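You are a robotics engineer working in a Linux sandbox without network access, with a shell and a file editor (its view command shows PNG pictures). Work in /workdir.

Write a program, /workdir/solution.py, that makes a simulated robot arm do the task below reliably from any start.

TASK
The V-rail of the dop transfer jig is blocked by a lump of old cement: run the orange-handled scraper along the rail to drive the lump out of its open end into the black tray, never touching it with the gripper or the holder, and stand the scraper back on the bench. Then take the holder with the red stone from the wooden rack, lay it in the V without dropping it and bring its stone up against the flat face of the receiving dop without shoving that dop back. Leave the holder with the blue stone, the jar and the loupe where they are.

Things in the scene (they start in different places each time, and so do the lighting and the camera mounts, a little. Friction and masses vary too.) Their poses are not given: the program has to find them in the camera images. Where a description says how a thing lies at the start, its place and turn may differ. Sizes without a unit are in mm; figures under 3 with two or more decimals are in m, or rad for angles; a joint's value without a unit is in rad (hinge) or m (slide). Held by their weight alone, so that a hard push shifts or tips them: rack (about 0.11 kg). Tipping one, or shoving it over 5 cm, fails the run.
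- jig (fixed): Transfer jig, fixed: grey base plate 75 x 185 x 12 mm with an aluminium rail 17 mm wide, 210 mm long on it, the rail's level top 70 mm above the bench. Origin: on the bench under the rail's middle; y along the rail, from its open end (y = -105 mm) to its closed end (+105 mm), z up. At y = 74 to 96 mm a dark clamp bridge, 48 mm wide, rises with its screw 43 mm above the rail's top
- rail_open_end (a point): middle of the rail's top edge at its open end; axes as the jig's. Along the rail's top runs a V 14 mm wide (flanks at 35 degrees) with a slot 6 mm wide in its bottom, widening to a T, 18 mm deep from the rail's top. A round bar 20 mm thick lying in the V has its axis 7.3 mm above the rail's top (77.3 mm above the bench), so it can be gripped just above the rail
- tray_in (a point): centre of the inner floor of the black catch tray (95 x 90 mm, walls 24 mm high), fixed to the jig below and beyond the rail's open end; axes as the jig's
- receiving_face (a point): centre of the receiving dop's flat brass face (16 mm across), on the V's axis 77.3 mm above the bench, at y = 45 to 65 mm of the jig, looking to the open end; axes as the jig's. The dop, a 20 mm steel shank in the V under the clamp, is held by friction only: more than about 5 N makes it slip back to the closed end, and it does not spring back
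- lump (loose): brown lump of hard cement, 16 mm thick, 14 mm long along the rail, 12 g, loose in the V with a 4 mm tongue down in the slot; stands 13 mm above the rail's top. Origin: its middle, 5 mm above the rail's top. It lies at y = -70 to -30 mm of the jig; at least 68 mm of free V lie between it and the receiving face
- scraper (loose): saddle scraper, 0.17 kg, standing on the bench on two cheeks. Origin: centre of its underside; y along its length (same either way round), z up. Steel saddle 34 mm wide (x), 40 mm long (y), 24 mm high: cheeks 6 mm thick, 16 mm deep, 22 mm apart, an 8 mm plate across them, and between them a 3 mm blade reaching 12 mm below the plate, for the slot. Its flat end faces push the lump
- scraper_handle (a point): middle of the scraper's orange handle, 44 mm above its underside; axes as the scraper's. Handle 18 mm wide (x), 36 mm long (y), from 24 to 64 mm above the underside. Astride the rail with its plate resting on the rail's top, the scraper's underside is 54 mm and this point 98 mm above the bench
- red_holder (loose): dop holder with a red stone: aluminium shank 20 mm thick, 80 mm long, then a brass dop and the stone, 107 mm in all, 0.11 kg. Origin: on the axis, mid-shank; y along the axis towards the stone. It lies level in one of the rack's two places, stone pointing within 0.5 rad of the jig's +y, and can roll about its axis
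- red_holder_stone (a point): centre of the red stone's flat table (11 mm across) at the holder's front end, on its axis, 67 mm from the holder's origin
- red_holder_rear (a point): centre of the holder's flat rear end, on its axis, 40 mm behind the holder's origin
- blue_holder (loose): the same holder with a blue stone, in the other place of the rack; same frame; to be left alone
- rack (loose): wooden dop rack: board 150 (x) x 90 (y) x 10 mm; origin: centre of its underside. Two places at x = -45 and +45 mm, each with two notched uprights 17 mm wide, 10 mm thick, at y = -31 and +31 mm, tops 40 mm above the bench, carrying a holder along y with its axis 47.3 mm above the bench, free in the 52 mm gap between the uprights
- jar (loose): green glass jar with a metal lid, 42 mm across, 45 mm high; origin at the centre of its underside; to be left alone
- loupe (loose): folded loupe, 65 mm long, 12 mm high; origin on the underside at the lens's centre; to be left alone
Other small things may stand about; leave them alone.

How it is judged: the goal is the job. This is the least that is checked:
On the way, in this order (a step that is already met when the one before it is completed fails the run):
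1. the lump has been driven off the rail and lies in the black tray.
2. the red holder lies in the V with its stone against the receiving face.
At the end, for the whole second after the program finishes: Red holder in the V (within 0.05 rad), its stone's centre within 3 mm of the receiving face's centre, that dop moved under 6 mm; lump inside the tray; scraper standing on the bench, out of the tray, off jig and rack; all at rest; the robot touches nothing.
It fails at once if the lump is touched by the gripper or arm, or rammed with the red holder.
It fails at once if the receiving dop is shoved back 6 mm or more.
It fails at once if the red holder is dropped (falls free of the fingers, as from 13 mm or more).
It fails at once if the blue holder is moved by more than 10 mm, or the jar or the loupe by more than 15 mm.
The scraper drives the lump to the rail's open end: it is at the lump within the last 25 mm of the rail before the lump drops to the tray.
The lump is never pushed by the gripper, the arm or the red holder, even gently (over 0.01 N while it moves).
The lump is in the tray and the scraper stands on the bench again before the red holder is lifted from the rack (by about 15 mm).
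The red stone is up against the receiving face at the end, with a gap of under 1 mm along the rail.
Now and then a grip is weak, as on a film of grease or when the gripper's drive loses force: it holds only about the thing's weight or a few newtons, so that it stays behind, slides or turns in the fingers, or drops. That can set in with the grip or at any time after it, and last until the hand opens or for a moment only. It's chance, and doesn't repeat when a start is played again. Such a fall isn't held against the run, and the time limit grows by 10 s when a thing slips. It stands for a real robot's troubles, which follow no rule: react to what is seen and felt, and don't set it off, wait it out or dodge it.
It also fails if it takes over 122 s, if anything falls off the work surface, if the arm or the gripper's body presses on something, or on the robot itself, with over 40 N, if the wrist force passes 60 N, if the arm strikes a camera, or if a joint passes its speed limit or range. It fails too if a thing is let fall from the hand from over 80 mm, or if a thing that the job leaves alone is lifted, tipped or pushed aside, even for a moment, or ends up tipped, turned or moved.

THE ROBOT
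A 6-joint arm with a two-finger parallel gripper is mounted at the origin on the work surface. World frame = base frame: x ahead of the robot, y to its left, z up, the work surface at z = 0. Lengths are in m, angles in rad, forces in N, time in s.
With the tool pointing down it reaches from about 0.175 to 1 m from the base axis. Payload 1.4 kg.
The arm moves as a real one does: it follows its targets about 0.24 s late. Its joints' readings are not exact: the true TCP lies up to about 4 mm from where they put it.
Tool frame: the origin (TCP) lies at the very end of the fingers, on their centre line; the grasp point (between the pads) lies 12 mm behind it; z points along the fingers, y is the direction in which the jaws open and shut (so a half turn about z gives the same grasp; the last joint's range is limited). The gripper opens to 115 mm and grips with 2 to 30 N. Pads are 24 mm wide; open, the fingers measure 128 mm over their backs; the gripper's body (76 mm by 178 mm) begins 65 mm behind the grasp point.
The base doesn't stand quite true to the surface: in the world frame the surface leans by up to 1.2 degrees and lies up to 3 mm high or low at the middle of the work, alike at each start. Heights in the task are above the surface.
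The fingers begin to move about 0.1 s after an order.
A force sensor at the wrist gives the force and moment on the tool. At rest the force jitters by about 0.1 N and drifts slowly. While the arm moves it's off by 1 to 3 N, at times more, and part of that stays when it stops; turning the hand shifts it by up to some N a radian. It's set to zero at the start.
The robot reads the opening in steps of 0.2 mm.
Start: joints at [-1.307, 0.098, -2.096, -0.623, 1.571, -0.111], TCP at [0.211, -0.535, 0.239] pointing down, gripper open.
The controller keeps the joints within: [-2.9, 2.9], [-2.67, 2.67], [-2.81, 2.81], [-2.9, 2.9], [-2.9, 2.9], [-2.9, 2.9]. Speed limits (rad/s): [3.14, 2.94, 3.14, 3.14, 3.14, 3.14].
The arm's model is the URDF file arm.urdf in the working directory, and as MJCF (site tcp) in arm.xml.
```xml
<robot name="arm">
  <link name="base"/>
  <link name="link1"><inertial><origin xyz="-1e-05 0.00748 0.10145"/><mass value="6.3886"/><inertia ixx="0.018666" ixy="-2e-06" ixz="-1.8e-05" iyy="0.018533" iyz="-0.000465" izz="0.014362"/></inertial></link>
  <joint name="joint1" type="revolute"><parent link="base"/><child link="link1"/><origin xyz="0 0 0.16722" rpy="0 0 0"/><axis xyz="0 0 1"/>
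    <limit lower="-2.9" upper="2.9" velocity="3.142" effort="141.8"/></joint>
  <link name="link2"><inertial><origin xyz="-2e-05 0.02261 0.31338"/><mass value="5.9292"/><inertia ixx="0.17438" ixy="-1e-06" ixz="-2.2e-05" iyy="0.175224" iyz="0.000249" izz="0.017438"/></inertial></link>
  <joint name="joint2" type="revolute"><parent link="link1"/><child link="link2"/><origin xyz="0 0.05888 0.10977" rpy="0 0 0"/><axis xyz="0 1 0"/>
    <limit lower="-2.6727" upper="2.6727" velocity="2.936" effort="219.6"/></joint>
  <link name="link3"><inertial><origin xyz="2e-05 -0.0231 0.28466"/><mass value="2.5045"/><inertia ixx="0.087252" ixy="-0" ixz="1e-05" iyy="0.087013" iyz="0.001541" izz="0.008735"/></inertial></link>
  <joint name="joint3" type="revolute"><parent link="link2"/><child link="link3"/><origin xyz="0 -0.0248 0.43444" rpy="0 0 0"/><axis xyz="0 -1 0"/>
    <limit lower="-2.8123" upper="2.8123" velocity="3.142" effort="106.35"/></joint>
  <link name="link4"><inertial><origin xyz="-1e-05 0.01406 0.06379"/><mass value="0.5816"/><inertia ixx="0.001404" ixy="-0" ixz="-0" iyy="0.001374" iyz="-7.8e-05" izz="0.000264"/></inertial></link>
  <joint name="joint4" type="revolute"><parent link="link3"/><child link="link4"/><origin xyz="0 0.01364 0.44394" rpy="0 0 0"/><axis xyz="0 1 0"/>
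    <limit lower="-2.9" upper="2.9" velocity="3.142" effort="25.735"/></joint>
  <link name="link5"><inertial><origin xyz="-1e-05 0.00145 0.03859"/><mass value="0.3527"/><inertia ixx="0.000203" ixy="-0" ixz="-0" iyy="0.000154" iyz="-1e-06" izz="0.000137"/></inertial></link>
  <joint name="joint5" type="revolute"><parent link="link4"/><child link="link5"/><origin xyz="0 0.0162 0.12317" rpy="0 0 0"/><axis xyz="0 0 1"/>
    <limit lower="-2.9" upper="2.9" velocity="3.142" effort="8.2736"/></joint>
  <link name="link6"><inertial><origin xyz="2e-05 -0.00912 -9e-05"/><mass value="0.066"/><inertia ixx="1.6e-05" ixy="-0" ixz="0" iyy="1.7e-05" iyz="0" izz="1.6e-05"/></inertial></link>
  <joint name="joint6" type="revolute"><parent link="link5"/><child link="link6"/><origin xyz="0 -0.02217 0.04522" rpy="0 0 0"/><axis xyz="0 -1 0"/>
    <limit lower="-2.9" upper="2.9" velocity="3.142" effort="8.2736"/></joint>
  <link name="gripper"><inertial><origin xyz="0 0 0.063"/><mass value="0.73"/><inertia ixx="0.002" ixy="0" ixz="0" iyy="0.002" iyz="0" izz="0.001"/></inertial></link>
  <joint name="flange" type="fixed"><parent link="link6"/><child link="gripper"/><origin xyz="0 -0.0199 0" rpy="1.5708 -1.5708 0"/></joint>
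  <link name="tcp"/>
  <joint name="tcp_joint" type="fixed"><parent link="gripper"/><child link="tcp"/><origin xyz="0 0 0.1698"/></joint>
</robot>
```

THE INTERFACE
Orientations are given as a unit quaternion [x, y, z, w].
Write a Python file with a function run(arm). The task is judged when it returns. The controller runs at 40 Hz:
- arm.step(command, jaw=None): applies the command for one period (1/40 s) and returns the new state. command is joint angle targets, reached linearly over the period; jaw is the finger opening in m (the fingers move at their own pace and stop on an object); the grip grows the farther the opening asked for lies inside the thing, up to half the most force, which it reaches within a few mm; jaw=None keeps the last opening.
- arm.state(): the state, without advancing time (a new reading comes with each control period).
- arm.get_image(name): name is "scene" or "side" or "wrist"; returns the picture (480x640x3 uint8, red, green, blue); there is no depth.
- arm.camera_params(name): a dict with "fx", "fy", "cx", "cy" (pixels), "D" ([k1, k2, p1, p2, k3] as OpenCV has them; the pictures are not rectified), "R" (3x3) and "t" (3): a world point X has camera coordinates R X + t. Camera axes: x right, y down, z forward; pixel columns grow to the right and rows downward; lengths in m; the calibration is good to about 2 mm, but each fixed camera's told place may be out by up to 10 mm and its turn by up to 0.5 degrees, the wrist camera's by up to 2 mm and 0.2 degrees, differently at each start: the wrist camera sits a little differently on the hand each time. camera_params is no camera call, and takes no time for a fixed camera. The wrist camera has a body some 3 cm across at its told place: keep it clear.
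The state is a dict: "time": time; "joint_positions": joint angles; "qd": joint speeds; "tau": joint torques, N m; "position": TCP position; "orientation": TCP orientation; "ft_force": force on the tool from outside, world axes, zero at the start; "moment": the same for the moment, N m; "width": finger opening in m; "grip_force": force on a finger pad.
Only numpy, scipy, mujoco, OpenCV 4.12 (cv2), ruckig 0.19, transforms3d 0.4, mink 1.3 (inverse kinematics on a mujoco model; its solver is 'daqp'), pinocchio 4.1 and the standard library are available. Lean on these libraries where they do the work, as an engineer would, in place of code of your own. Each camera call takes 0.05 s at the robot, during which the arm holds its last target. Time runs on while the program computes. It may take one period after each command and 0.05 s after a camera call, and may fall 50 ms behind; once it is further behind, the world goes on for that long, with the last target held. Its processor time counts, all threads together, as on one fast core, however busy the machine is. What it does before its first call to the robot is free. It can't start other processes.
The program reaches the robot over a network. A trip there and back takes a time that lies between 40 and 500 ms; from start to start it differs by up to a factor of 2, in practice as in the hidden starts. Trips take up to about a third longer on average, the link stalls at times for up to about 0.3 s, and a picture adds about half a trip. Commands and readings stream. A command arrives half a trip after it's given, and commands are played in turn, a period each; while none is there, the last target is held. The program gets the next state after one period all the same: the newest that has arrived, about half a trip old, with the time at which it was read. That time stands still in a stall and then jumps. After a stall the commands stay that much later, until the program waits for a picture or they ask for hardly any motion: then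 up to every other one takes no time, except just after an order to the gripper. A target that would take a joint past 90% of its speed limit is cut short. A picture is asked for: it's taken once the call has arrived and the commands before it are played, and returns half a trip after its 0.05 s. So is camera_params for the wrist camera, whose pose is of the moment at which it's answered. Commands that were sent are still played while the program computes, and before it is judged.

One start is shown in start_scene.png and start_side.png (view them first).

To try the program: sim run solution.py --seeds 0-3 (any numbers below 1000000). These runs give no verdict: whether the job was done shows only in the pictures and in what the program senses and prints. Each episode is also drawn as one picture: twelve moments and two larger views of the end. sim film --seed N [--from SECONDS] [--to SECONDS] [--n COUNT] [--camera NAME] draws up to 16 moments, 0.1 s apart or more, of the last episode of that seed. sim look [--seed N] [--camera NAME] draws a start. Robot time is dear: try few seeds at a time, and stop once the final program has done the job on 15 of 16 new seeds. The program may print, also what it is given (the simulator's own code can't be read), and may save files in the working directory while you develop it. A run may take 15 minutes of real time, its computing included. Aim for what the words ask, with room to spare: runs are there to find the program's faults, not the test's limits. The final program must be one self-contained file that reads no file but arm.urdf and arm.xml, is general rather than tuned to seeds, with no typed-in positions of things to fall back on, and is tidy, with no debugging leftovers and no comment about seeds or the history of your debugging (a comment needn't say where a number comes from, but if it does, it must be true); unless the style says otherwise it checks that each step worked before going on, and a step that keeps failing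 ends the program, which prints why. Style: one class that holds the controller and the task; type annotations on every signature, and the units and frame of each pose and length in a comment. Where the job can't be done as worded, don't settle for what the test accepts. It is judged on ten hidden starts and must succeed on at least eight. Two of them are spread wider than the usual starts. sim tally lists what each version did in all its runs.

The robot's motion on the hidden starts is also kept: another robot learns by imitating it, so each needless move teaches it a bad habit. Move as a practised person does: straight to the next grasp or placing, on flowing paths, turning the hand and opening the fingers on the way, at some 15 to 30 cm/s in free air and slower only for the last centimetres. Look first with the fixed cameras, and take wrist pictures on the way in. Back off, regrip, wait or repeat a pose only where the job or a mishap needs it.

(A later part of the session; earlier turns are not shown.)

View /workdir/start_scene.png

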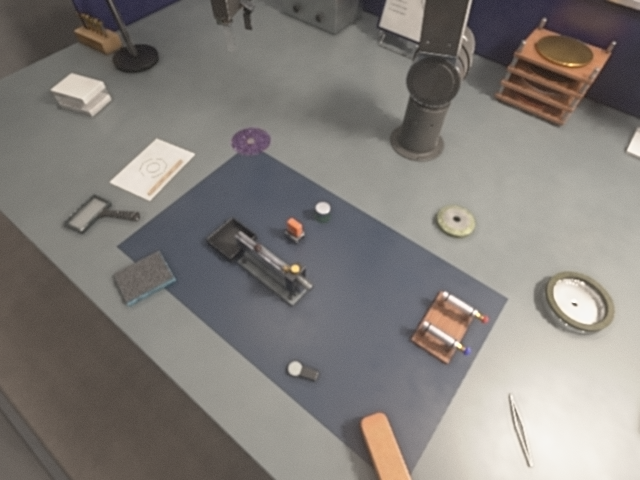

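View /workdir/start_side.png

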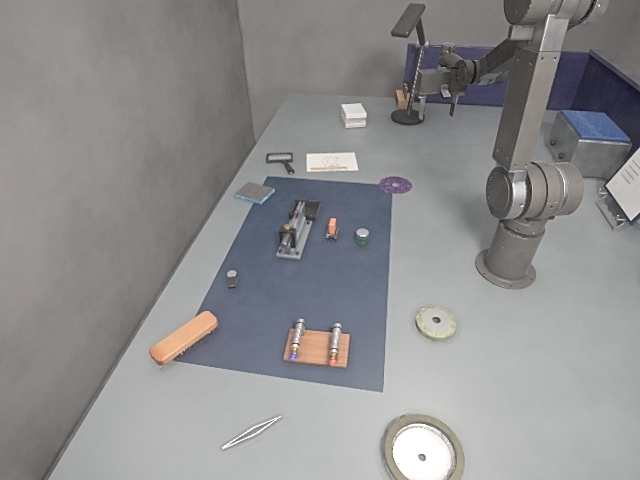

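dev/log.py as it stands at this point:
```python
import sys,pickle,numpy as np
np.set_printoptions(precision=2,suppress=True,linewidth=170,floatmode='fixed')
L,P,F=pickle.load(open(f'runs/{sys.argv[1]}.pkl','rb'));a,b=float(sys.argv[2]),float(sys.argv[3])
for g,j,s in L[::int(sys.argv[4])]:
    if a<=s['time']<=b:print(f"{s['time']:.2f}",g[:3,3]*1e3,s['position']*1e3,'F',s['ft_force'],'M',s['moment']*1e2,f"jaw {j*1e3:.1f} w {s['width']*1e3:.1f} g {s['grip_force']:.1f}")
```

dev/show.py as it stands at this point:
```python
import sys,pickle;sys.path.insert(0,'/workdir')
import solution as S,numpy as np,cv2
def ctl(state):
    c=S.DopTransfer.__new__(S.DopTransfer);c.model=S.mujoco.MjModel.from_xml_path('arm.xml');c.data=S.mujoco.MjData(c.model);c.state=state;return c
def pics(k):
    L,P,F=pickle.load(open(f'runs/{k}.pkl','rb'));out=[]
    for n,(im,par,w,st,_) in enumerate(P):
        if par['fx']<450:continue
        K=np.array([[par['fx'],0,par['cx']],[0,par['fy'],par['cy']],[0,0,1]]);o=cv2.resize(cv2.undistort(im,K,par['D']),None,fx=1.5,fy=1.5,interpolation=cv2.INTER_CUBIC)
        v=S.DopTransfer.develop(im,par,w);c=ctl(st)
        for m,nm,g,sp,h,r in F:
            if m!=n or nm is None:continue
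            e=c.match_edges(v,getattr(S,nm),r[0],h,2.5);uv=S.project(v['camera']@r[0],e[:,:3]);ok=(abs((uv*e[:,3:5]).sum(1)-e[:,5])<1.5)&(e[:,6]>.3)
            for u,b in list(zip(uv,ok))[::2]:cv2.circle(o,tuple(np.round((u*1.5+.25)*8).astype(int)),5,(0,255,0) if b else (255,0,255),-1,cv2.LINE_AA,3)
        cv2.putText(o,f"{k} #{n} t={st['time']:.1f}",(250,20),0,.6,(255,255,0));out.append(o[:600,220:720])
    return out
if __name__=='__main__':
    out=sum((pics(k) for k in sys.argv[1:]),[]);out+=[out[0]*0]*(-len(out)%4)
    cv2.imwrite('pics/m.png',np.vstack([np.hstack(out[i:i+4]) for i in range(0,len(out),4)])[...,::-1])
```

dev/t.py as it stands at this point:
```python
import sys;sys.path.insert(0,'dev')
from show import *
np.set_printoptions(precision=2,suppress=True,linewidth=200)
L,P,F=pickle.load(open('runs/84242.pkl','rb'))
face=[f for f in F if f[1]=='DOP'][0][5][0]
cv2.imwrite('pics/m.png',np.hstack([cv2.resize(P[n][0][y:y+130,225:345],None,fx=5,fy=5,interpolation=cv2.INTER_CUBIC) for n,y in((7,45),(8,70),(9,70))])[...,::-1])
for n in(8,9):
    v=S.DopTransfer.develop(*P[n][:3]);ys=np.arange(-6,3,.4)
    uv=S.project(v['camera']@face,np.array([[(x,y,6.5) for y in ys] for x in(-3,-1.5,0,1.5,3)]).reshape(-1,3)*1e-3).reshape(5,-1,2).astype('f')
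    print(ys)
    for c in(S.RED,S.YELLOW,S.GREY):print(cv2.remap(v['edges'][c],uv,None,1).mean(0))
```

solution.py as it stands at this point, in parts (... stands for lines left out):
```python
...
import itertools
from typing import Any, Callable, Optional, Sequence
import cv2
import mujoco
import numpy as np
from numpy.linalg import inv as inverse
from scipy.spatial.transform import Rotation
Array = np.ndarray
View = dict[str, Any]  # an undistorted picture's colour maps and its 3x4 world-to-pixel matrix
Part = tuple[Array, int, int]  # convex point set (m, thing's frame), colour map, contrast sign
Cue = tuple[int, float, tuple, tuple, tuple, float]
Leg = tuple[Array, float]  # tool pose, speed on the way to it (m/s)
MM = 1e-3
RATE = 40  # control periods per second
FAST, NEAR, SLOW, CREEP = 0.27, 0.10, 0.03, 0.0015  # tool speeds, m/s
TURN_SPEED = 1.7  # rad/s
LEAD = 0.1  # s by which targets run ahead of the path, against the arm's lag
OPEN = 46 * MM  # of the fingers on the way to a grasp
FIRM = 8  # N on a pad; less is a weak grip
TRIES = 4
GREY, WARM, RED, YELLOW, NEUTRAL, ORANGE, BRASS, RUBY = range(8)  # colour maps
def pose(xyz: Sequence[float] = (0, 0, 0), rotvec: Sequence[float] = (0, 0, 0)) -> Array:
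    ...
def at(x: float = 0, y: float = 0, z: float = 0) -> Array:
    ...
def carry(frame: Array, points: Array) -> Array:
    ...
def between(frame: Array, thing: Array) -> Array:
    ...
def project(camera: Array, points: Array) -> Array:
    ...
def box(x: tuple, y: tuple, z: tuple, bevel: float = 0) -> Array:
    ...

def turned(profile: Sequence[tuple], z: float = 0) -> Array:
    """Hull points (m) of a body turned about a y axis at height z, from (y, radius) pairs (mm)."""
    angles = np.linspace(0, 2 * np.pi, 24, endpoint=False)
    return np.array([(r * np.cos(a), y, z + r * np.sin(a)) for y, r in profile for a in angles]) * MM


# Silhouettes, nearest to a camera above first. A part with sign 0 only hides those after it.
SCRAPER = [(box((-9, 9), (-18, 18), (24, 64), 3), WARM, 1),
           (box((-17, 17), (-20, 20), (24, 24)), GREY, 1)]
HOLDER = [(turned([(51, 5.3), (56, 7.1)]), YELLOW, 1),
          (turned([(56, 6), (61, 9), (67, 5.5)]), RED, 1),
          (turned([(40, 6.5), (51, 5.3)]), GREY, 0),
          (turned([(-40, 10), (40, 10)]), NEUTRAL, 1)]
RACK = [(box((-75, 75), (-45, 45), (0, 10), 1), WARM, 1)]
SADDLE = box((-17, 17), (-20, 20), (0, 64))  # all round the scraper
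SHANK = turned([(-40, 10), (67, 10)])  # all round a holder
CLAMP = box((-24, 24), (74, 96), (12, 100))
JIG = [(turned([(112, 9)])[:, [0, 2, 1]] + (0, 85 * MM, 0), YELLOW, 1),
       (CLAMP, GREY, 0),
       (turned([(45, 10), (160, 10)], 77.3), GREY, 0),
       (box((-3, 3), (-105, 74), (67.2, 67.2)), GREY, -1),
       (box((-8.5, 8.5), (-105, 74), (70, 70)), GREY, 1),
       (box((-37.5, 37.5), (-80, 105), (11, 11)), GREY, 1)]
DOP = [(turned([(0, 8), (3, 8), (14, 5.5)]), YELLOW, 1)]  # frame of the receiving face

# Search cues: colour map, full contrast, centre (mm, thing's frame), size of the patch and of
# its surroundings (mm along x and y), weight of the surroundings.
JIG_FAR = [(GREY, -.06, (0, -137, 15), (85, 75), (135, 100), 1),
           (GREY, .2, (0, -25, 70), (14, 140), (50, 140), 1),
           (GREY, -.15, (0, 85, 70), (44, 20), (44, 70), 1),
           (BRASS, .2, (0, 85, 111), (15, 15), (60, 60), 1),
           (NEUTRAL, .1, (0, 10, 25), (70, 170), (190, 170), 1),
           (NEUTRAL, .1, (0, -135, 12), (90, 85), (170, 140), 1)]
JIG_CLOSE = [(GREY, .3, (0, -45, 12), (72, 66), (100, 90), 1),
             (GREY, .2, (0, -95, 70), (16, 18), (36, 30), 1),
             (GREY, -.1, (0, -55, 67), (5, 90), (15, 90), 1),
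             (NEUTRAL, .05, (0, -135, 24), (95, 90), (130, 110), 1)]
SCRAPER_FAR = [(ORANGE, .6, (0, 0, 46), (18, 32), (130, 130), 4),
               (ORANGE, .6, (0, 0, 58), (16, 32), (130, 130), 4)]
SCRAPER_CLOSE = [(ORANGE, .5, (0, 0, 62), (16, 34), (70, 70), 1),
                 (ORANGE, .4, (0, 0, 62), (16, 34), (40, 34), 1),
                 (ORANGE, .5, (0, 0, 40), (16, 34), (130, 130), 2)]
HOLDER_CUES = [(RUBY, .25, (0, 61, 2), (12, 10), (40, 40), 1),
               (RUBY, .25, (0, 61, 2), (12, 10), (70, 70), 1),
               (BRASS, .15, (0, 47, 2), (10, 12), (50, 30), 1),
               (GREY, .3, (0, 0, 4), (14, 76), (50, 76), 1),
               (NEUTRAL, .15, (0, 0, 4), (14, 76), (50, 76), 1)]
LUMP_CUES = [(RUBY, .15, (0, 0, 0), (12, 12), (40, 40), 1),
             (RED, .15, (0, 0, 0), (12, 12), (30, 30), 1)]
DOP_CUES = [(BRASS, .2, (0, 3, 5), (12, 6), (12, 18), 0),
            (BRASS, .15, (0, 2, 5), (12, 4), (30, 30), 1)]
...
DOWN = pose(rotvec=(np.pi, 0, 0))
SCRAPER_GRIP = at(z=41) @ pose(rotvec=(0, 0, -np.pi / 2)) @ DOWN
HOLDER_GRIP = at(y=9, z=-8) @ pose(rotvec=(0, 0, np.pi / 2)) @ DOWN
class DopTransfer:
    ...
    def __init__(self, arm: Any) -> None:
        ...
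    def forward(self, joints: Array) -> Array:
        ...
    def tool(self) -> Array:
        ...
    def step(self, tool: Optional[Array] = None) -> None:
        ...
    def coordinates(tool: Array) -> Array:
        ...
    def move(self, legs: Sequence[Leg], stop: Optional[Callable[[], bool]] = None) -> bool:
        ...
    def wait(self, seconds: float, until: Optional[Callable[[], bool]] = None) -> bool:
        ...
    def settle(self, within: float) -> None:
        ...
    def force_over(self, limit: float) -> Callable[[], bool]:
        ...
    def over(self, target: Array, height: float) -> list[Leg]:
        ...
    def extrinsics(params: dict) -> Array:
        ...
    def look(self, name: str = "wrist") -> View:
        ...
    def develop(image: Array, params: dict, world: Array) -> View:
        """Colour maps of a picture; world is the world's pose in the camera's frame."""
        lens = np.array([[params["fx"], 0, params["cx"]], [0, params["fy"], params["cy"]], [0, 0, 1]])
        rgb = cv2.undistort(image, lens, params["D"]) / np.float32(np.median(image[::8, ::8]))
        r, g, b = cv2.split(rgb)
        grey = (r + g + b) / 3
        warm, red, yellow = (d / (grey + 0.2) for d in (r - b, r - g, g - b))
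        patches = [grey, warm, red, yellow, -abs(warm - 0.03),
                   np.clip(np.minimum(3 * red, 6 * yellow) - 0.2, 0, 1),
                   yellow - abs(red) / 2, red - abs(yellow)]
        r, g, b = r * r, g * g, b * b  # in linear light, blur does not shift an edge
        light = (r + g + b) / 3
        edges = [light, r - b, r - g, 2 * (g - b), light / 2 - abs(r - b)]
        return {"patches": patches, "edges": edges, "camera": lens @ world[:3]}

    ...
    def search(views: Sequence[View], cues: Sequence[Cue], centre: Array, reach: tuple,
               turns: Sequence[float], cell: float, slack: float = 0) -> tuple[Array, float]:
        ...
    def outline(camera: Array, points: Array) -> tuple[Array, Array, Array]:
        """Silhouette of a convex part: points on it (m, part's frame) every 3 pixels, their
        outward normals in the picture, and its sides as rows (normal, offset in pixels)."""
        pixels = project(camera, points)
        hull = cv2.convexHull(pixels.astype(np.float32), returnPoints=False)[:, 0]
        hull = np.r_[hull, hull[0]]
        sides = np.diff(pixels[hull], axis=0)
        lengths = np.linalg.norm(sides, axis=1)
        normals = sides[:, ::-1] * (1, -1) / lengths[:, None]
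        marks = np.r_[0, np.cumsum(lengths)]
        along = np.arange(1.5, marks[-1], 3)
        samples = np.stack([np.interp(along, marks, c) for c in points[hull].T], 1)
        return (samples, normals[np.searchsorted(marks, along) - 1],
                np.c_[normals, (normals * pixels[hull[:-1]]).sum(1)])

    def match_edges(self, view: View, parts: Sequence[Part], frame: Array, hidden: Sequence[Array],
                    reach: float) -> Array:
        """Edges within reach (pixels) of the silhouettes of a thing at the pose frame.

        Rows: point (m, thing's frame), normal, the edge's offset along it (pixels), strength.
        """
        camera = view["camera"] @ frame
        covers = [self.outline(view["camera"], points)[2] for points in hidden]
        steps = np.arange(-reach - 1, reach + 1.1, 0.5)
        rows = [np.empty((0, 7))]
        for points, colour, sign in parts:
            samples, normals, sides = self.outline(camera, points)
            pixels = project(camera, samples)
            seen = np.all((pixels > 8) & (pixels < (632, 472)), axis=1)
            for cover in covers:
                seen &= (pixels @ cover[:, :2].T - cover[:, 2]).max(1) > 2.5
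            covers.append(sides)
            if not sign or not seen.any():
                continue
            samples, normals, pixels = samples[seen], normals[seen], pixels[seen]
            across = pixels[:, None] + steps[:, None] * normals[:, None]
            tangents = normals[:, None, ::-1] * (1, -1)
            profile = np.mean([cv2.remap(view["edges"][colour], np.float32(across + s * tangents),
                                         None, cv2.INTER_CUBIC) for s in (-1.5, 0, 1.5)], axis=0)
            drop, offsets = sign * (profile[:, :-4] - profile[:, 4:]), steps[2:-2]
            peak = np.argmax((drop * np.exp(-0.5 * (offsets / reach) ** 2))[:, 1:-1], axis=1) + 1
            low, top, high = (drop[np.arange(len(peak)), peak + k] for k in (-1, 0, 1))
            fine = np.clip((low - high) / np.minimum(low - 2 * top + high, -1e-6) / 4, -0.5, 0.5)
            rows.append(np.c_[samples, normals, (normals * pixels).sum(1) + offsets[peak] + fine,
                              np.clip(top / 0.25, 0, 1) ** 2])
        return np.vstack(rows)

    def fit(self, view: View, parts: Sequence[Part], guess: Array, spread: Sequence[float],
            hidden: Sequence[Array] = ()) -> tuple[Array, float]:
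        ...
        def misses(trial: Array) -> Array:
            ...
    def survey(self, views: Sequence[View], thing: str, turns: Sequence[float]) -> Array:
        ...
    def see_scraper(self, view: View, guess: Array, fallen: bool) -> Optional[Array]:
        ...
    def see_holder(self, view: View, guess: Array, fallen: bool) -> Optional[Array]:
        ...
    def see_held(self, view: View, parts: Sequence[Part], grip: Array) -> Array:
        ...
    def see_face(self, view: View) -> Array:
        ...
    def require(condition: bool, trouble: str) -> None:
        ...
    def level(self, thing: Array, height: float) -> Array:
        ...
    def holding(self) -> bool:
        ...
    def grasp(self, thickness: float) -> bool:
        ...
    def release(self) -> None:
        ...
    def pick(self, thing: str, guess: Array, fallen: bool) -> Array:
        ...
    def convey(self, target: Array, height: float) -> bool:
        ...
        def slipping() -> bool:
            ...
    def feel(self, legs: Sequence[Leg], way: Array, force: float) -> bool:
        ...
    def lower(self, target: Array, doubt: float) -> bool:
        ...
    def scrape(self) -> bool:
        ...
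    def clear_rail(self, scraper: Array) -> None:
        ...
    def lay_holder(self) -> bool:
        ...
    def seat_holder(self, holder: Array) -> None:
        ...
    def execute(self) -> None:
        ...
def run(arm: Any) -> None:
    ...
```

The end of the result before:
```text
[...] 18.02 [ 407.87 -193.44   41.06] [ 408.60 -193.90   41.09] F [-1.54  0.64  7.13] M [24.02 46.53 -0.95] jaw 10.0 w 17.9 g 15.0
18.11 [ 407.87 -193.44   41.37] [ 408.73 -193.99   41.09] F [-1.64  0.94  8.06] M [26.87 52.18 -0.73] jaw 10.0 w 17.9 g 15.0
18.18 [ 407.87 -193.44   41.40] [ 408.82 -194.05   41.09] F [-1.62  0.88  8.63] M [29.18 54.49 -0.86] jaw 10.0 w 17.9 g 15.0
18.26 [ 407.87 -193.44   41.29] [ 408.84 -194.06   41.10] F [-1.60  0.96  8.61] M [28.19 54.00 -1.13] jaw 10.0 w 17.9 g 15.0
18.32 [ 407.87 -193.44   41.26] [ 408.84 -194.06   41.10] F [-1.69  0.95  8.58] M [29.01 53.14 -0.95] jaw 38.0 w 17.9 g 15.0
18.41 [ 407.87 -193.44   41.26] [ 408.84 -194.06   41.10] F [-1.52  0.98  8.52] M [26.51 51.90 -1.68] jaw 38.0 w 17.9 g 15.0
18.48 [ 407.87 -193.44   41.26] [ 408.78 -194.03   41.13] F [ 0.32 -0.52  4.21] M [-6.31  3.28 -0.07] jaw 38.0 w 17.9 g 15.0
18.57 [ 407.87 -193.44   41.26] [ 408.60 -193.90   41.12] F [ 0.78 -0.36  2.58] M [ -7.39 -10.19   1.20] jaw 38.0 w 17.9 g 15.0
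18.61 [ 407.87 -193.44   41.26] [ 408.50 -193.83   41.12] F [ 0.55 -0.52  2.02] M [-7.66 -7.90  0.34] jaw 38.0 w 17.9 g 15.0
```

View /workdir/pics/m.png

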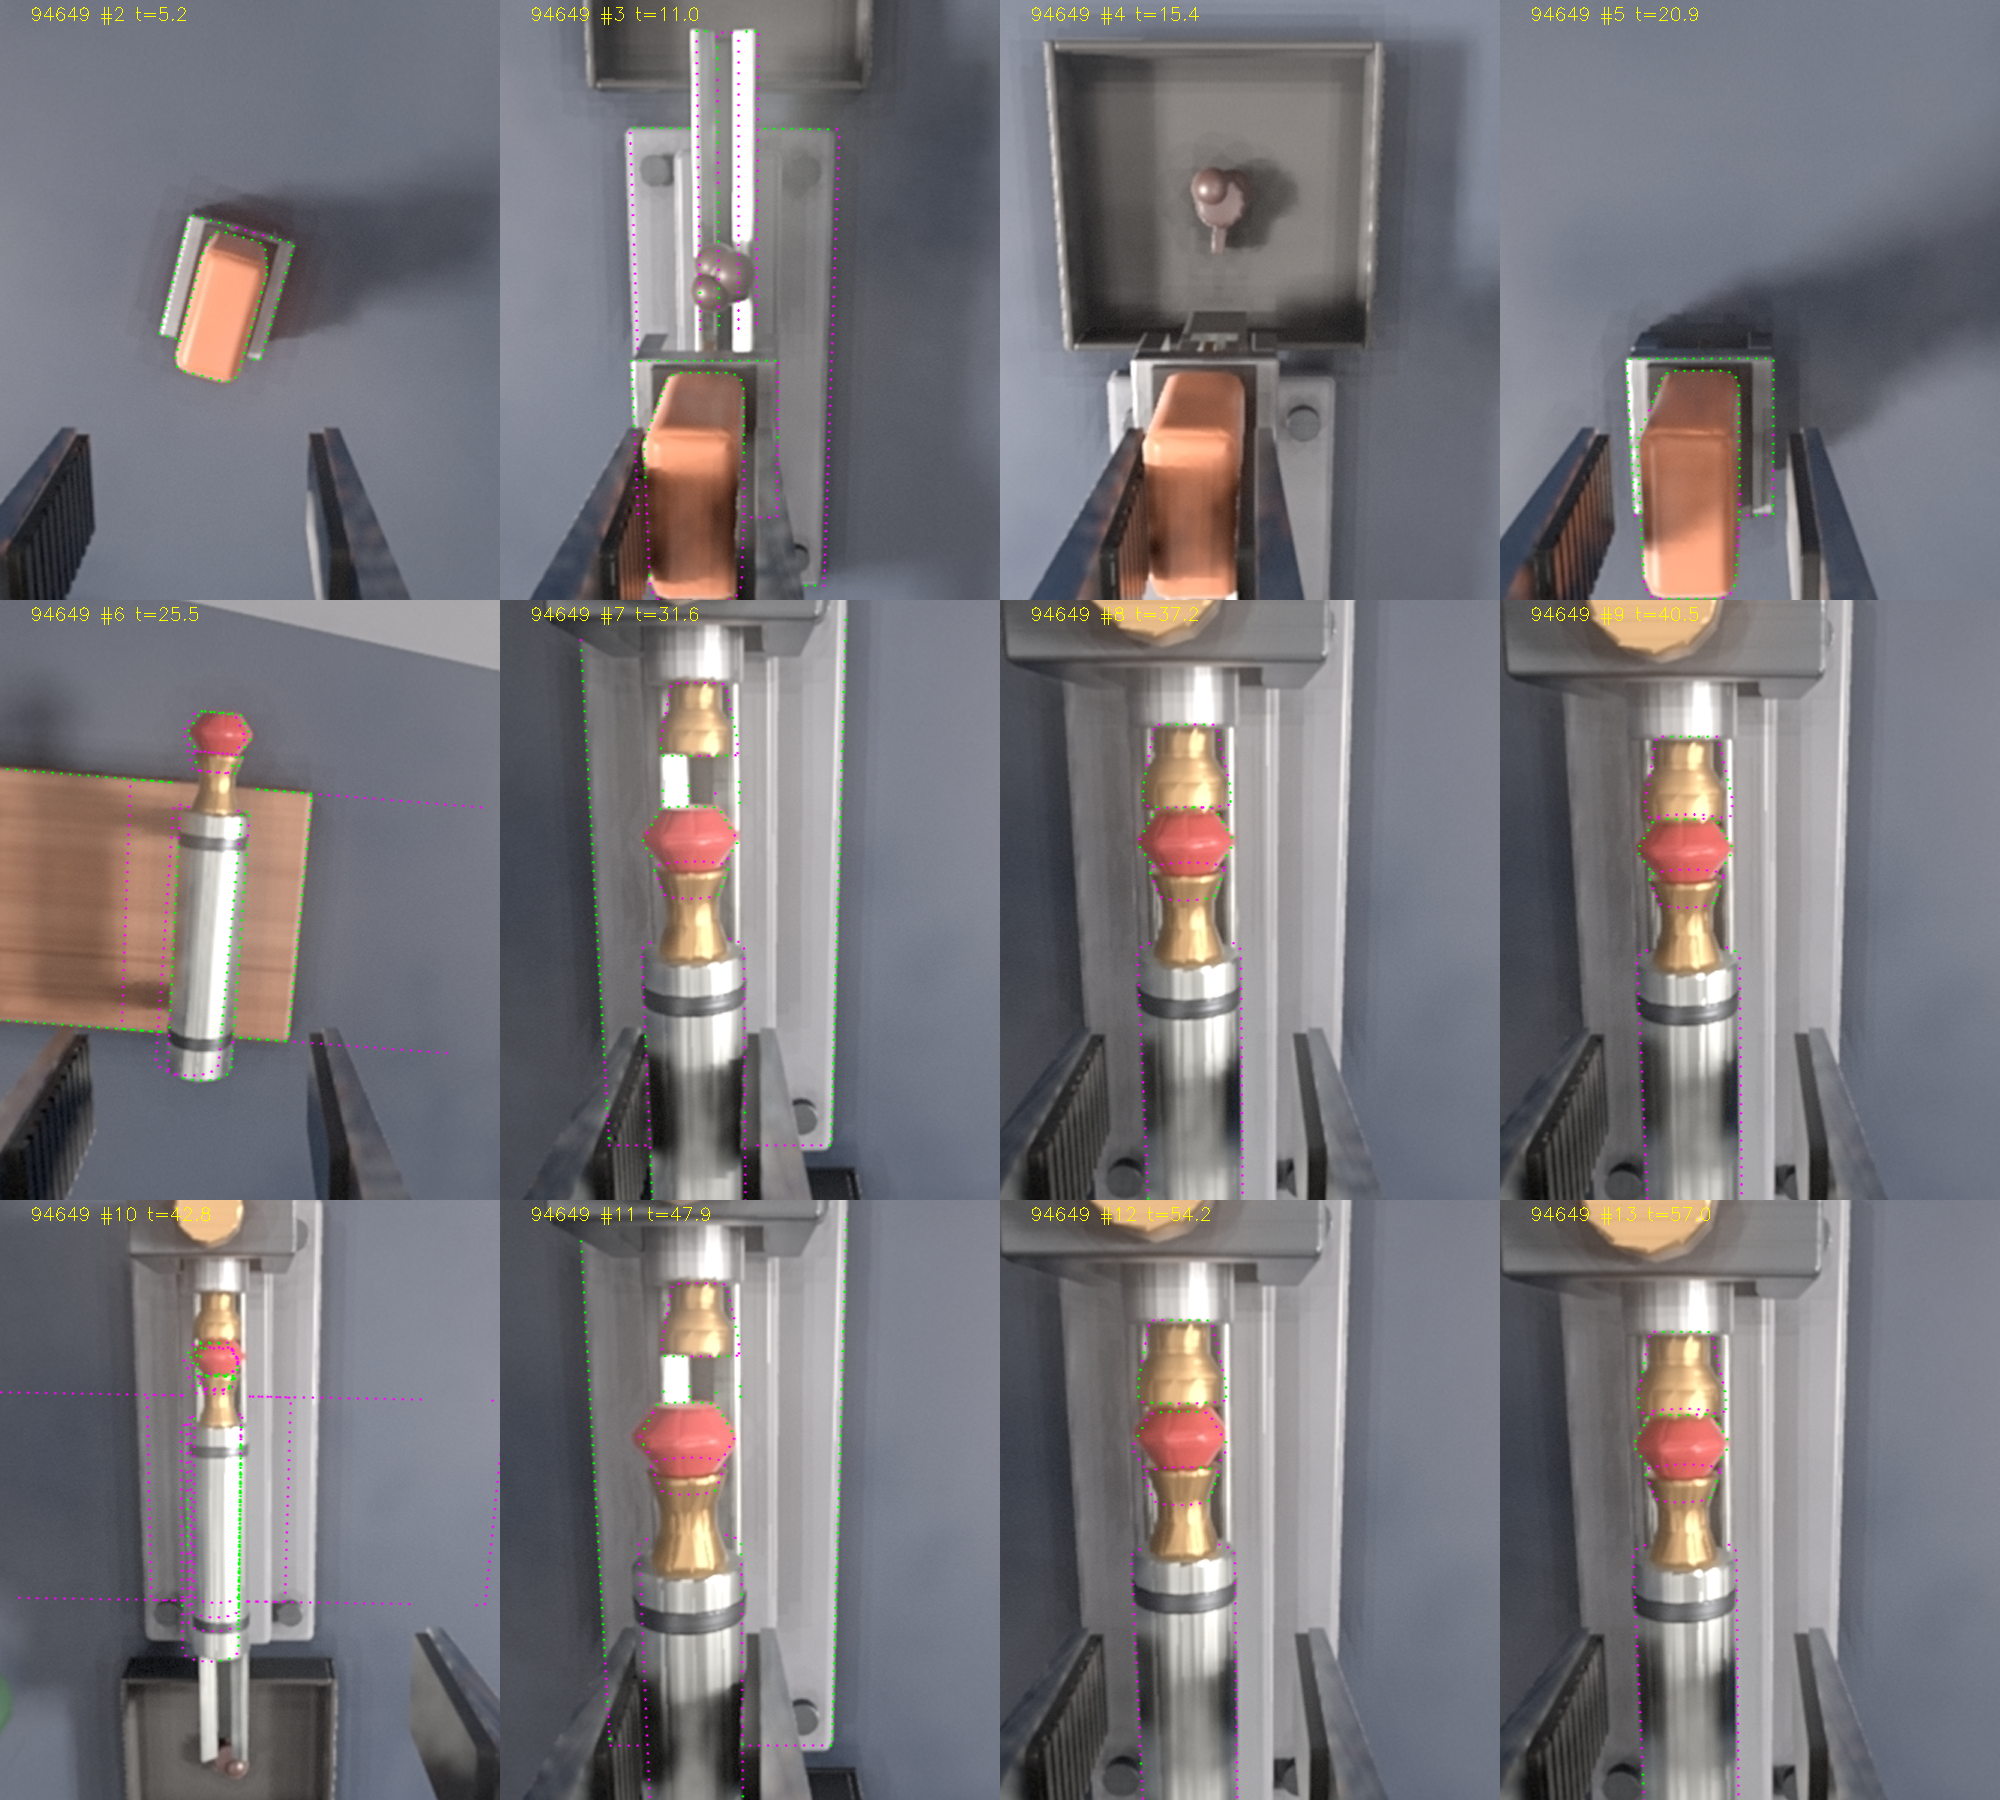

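```bash
cd /workdir; python dev/log.py 69693 29.5 30.6 4; cat > dev/t.py <<'E'
import sys;sys.path.insert(0,'dev')
from show import *
out=[]
for k,n,zs in(('69693',6,(0,10)),('69693',7,(0,7)),('69693',8,(7,)),('94649',9,(7,))):
    L,P,F=pickle.load(open(f'runs/{k}.pkl','rb'));T=[f for f in F if f[0]==n and f[1]=='HOLDER'][-1][5][0]
    im,par,w=P[n][:3];K=np.array([[par['fx'],0,par['cx']],[0,par['fy'],par['cy']],[0,0,1]]);im=cv2.undistort(im,K,par['D'])
    for z in zs:
        H=K@w[:3]@T@np.array([[0,1/12,-12],[1/12,0,-45],[0,0,z],[0,0,1000]])
        o=cv2.warpPerspective(im,H,(1600,288),flags=cv2.INTER_CUBIC|cv2.WARP_INVERSE_MAP)
        for y in range(-45,88):
            cv2.line(o,((y+45)*12,140 if y%5 else 132),((y+45)*12,148),(0,255,0))
            if y%5==0:cv2.putText(o,str(y),((y+45)*12-8,165),0,.4,(0,255,0))
        for x in range(-10,11,5):cv2.line(o,(0,(x+12)*12),(1600,(x+12)*12),(0,255,255))
        out.append(o)
cv2.imwrite('pics/m.png',np.vstack(out)[...,::-1])
E
python dev/t.py
```

View /workdir/pics/m.png

```text
29.54 [592.59  81.58  70.88] [591.31  76.11  83.68] F [ 0.30  0.39 -0.78] M [1.70 0.49 0.14] jaw 12.0 w 19.6 g 15.0
29.64 [592.59  81.58  70.87] [591.79  78.96  78.85] F [ 0.09 -0.45 -1.20] M [ 4.27 -2.23  0.23] jaw 12.0 w 19.6 g 15.0
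29.74 [592.59  81.58  70.83] [591.95  80.66  75.06] F [-0.64  0.38 -1.16] M [ 3.77 -1.42  0.66] jaw 12.0 w 19.6 g 15.0
29.85 [592.59  81.58  70.68] [592.45  81.18  73.25] F [-1.31 -0.27  0.96] M [-11.38  17.40  -3.71] jaw 12.0 w 19.6 g 15.0
29.95 [592.59  81.58  70.69] [592.71  81.34  72.65] F [-10.11  -0.79  11.56] M [-23.91 178.40  -7.26] jaw 12.0 w 19.6 g 15.0
30.04 [592.60  81.59  71.39] [592.81  81.42  72.64] F [-13.00  -0.96  13.90] M [-26.54 234.41  -6.38] jaw 12.0 w 19.6 g 15.0
30.15 [592.60  81.59  72.65] [592.89  81.52  72.59] F [-15.25  -0.82  15.90] M [-24.27 277.65  -7.29] jaw 12.0 w 19.6 g 15.0
30.26 [592.61  81.59  73.42] [592.91  81.59  72.45] F [-16.22  -0.66  16.76] M [-20.20 296.01  -5.56] jaw 12.0 w 19.6 g 15.0
30.33 [592.61  81.59  73.35] [592.91  81.62  72.39] F [-16.02  -0.70  17.29] M [-18.05 291.05  -5.65] jaw 12.0 w 19.6 g 15.0
30.43 [592.61  81.59  73.19] [592.91  81.62  72.39] F [-16.19  -0.71  17.36] M [-21.35 293.52  -5.78] jaw 12.0 w 19.6 g 15.0
30.56 [592.61  81.60  73.19] [592.89  81.62  72.42] F [-13.18  -0.70  14.12] M [-18.74 239.75  -5.27] jaw 12.0 w 19.6 g 15.0
```

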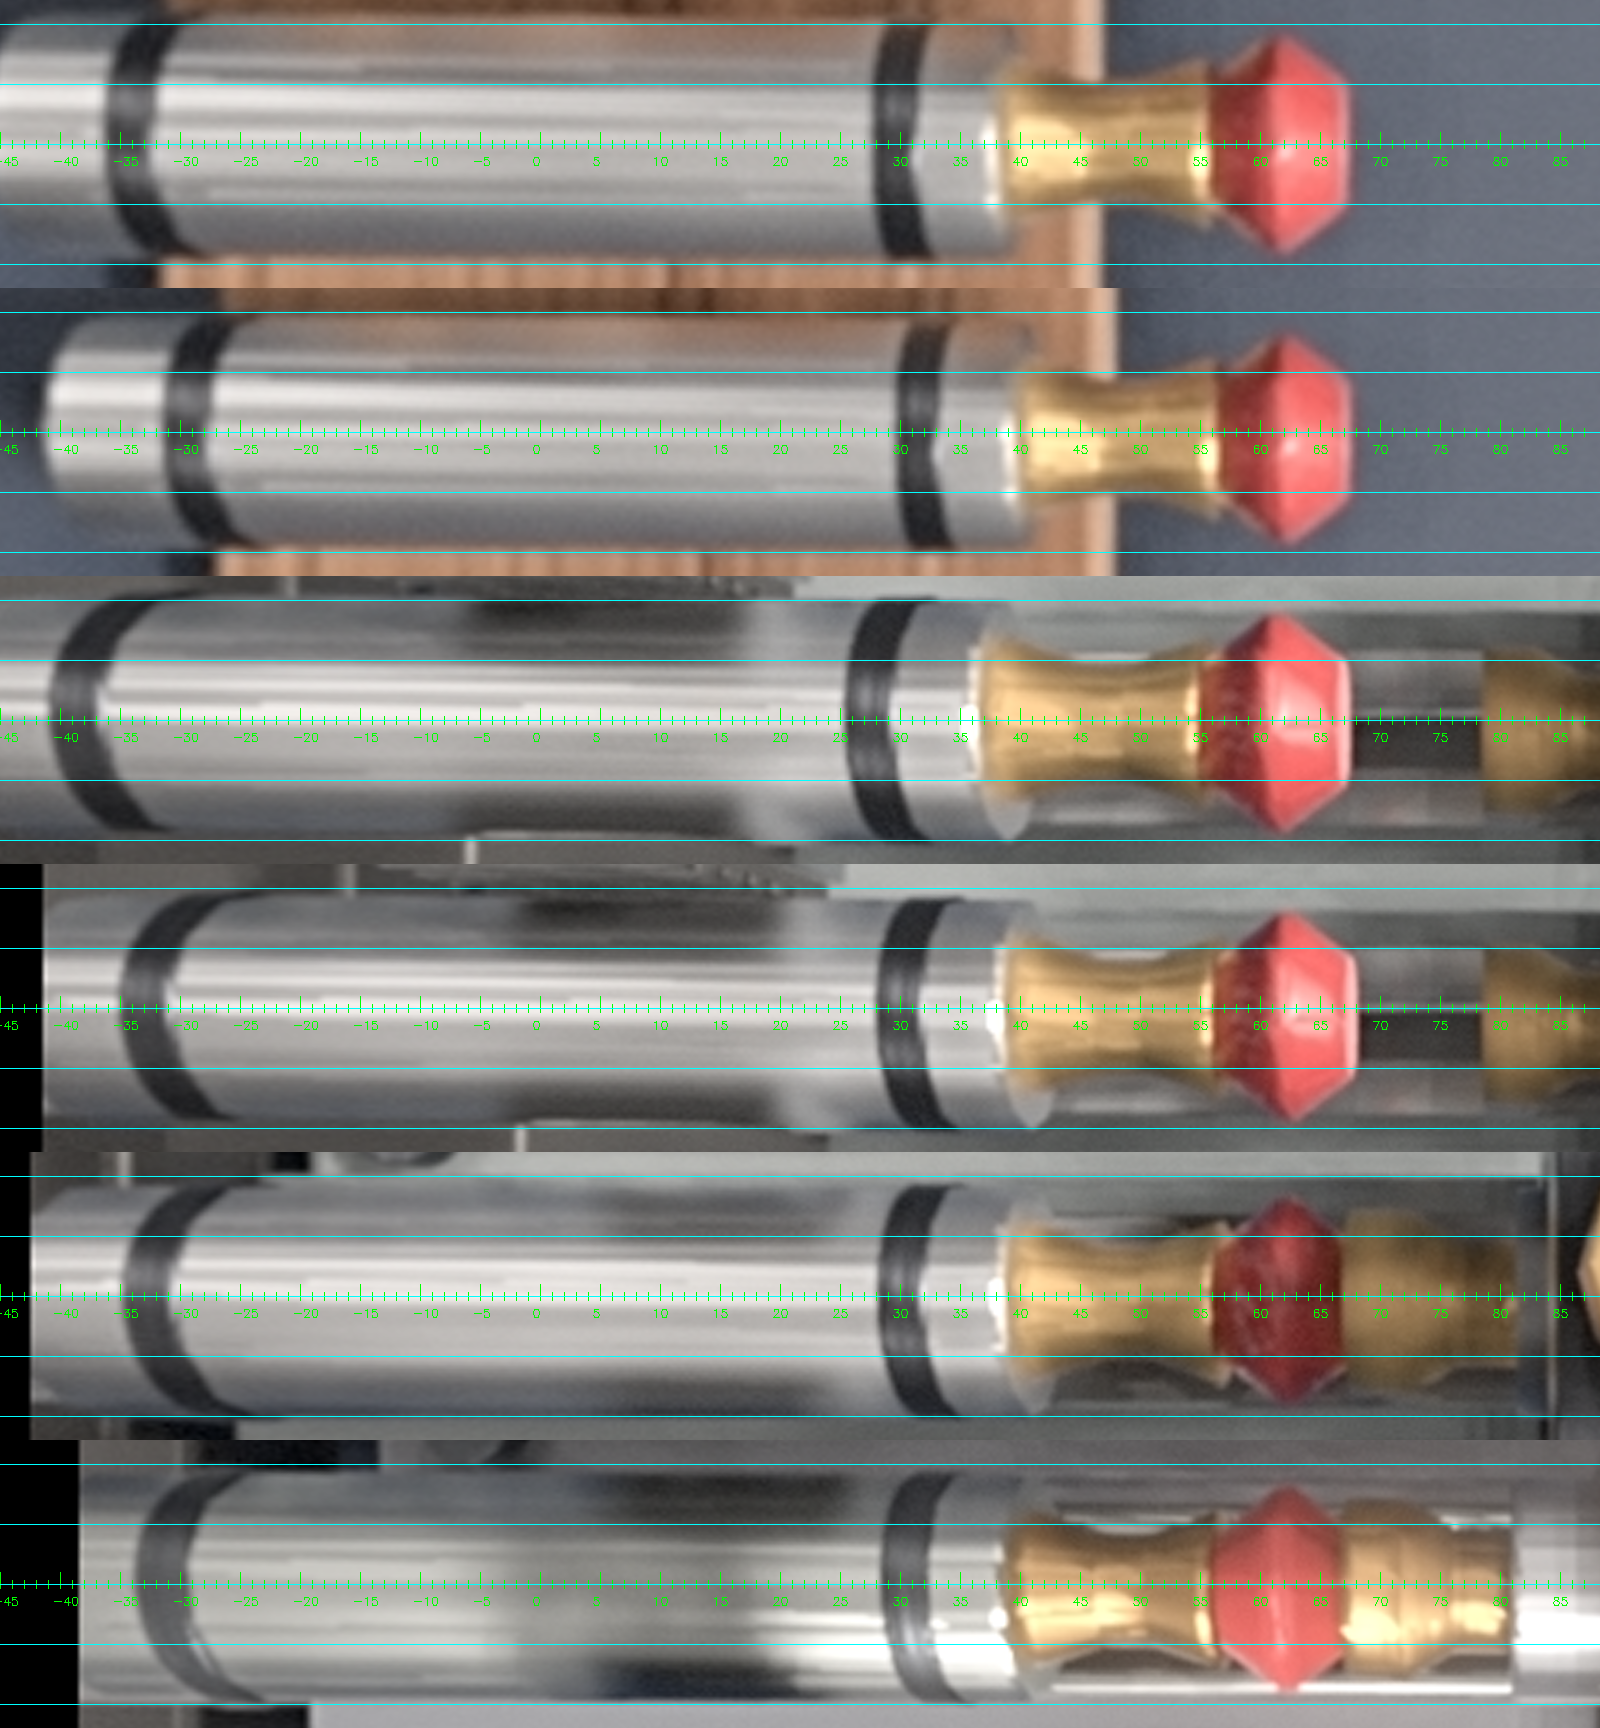

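```bash
cd /workdir; python - <<'E'
s=open('solution.py').read()
a=s.index("HOLDER = [");b=s.index("RACK = ")
s=s[:a]+'''CUP_RIM = [(arc(56.3, 7, 1), YELLOW, 1)]  # where the holder's brass ends and the stone begins
HOLDER = [*CUP_RIM, (arc(-40, 9.7, -1), GREY, 1),
          *[(arc(y + 1.6 * way, 10, way), GREY, -1) for y in RINGS for way in (-1, 1)],
          *[(np.array([(10 * way, y + 1.5 * way, 0), (10 * way, y - 1.5 * way, 0)]) * MM, GREY, -1)
            for y in RINGS for way in (-1, 1)],
          (turned([(40, 6.5), (56, 7)]), GREY, 0),
          (turned([(56, 5.2), (62, 9), (67, 5.5)]), RED, 1),
          (turned([(-40, 10), (40, 10)]), NEUTRAL, 1)]
'''+s[b:]
s=s.replace("# Silhouettes, nearest",'''def arc(y: float, radius: float, way: int) -> Array:
    """Three points (m) over the top of a circle about the y axis (mm): an edge facing way along y."""
    return np.array([(radius * np.sin(a), y, radius * np.cos(a)) for a in (-0.5 * way, 0, 0.5 * way)]) * MM


RINGS = (-28, 31.5)  # y (mm, holder's frame) of the two dark rings round its shank

# Silhouettes, nearest''')
s=s.replace("DOP = [(turned([(0, 8), (3, 8), (14, 5.5)]), YELLOW, 1)]","DOP = [(turned([(4, 9), (20, 9)]), GREY, 0), (turned([(0, 7.9), (5, 7.9)]), YELLOW, 1)]")
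s=s.replace("""        hull = cv2.convexHull(pixels.astype(np.float32), returnPoints=False)[:, 0]
        hull = np.r_[hull, hull[0]]
""","""        hull, pitch = np.arange(len(points)), 1
        if len(points) > 3:
            hull, pitch = cv2.convexHull(pixels.astype(np.float32), returnPoints=False)[:, 0], 3
            hull = np.r_[hull, hull[0]]
""").replace("np.arange(1.5, marks[-1], 3)","np.arange(pitch / 2, marks[-1], pitch)").replace("            covers.append(sides)\n","            if len(points) > 3:\n                covers.append(sides)\n").replace("light / 2 - abs(r - b)]","-abs(r - b)]").replace("        light = (r + g + b) / 3\n        edges = [light,","        edges = [(r + g + b) / 3,")
open('solution.py','w').write(s)
E
cat > dev/t.py <<'E'
import sys;sys.path.insert(0,'dev')
from show import *
np.set_printoptions(precision=2,suppress=True,linewidth=200)
def sh(T): return np.r_[T[:3,3]*1e3,np.degrees(S.Rotation.from_matrix(T[:3,:3]).as_euler('ZYX'))]
out=[]
for k in sys.argv[1:]:
    L,P,F=pickle.load(open(f'runs/{k}.pkl','rb'));print(k)
    for n in sorted({f[0] for f in F if f[1]=='HOLDER'}):
        fs=[f for f in F if f[0]==n];h=[f for f in fs if f[1]=='HOLDER'][0];v=S.DopTransfer.develop(*P[n][:3]);c=ctl(P[n][3])
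        dop=[f for f in fs if f[1]=='DOP'];rack=sorted([f for f in fs if f[1]=='RACK'],key=lambda f:-f[5][1])
        T,s=c.fit(v,S.HOLDER,h[2],(5,5,6,.4,.1,3))
        e=c.match_edges(v,S.HOLDER,T,[],2.5);uv=S.project(v['camera']@T,e[:,:3]);r=e[:,5]-(uv*e[:,3:5]).sum(1)
        res=[np.median(r[abs(e[:,1]*1e3-y)<.01]) for y in(56.3,33.1,29.9,-26.4,-29.6,-40) if (abs(e[:,1]*1e3-y)<.01).any()]
        msg=''
        if rack and rack[0][5][1]>.5:msg=f'in rack {sh(S.inverse(rack[0][5][0])@T)}'
        if dop:
            face,sf=c.fit(v,S.DOP,dop[0][2],dop[0][3],dop[0][4]);msg=f'face d{S.between(dop[0][5][0],face)} {sf:.2f} holder in face {S.between(face,T)}'
            if P[n][3]['width']>.03:
                g,sg=c.fit(v,S.CUP_RIM,face@S.at(y=-67),(.01,3,.01,.01,.01,.01));msg+=f' GAP {-S.between(face,g)[1]-67:.2f} {sg:.2f}'
        print(n,sh(S.inverse(h[2])@T),round(s,2),np.array(res),msg)
E
python dev/t.py 84242 94649 69693
```

```text
84242
6 [ 0.22 -1.59  2.41  0.5   0.   -0.01] 0.65 [-0.12  1.32  0.02 -0.14  1.99 -0.04] in rack [-45.12  -1.43  47.95  -0.16   0.1   -0.05]
7 [ 0.13 -0.24  0.71 -0.23  0.    0.03] 0.66 [-0.41  2.   -0.01  0.95  2.48  1.18] face d[ 0.   -0.01  0.  ] 0.60 holder in face [  0.15 -85.32  20.59]
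8 [-0.43  0.83  2.22 -0.32  0.    0.  ] 0.47 [-0.01  1.81  0.12 -0.82  2.5  -2.5 ] face d[ 0.12 -0.01 -0.  ] 0.72 holder in face [ -0.54 -67.15   2.22] GAP 0.58 1.00
9 [-0.79  0.93  1.83 -0.91  0.   -0.01] 0.49 [-0.    1.79  0.17 -1.42  2.5  -2.  ] face d[-0.07 -0.01  0.  ] 0.70 holder in face [ -0.71 -67.06   1.83] GAP 0.39 1.00
10 [-0.11  1.11  2.52  0.18  0.    0.01] 0.48 [-0.03  1.97  0.11 -0.2   2.5 ] face d[-0.04 -0.01 -0.  ] 0.73 holder in face [ -0.06 -66.88   2.52] GAP 0.44 1.00
11 [-0.19  1.2   2.55  0.07  0.    0.01] 0.48 [-0.08  1.69  0.1   0.02  2.5 ] face d[ 0.05 -0.02 -0.  ] 0.69 holder in face [ -0.24 -66.78   2.55] GAP 0.39 1.00
94649
6 [-1.93 -1.53 -0.4  -0.6   0.   -0.  ] 0.7 [-1.73  1.57  0.08  0.16  2.    0.04] in rack [44.44  1.03 50.5   0.01 -0.01 -0.03]
7 [-0.45 -0.78  2.03 -0.07  0.    0.04] 0.63 [-0.61  2.5  -0.05 -0.64  2.5   1.1 ] face d[ 0.12  0.01 -0.  ] 0.58 holder in face [ -0.6  -76.33  22.17]
8 [-0.4   0.1  -0.63  0.02  0.    0.01] 0.47 [-0.15  2.5  -0.02 -1.1   2.5  -1.  ] face d[ 0.04 -0.03 -0.  ] 0.72 holder in face [ -0.44 -68.87  -0.63] GAP 1.80 1.00
9 [-1.08 -0.39 -1.01 -0.07  0.    0.01] 0.45 [-0.15  2.5  -0.05 -1.27  1.57 -0.81] face d[ 0.02 -0.07 -0.  ] 0.56 holder in face [ -1.1  -68.32  -1.01] GAP 1.14 1.00
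10 [-1.6  -4.77  1.42 -0.02  0.    0.01] 0.16 [-0.78  2.5   0.07 -1.   -0.39  2.5 ] 
11 [-0.24 -2.12 -0.36 -0.46  0.    0.01] 0.45 [-0.33  1.02  0.02  0.39  0.29  0.31] face d[0.02 0.01 0.  ] 0.51 holder in face [ -0.63 -77.57  19.58]
12 [-0.3   0.42 -0.92  0.27  0.    0.  ] 0.45 [-0.11  2.5   0.03 -1.36  0.04 -0.51] face d[ 0.05 -0.1  -0.  ] 0.59 holder in face [ -0.36 -68.48  -0.92] GAP 1.35 1.00
13 [-0.38 -0.33 -0.77  0.22  0.    0.01] 0.46 [-0.26  2.5  -0.03 -1.01 -0.07 -1.64] face d[ 0.11 -0.01 -0.  ] 0.72 holder in face [ -0.49 -68.32  -0.77] GAP 1.24 1.00
69693
6 [ 0.44 -0.07  1.75  0.03 -0.   -0.03] 0.69 [-0.09  1.02 -0.02 -0.06  2.07  0.1 ] in rack [44.88  3.8  49.71  0.16  0.01 -0.04]
7 [ 0.14 -0.35  2.73 -0.6   0.    0.02] 0.71 [-0.06  2.    0.07  0.41  2.5   2.29] face d[-0.01  0.   -0.  ] 0.59 holder in face [ -0.03 -78.47  23.36]
8 [-0.47  0.88  1.87 -0.57  0.    0.01] 0.53 [-0.06  2.13  0.06 -0.78  2.5  -2.41] face d[ 0.12 -0.04 -0.  ] 0.73 holder in face [ -0.59 -67.08   1.87] GAP 0.44 1.00
```

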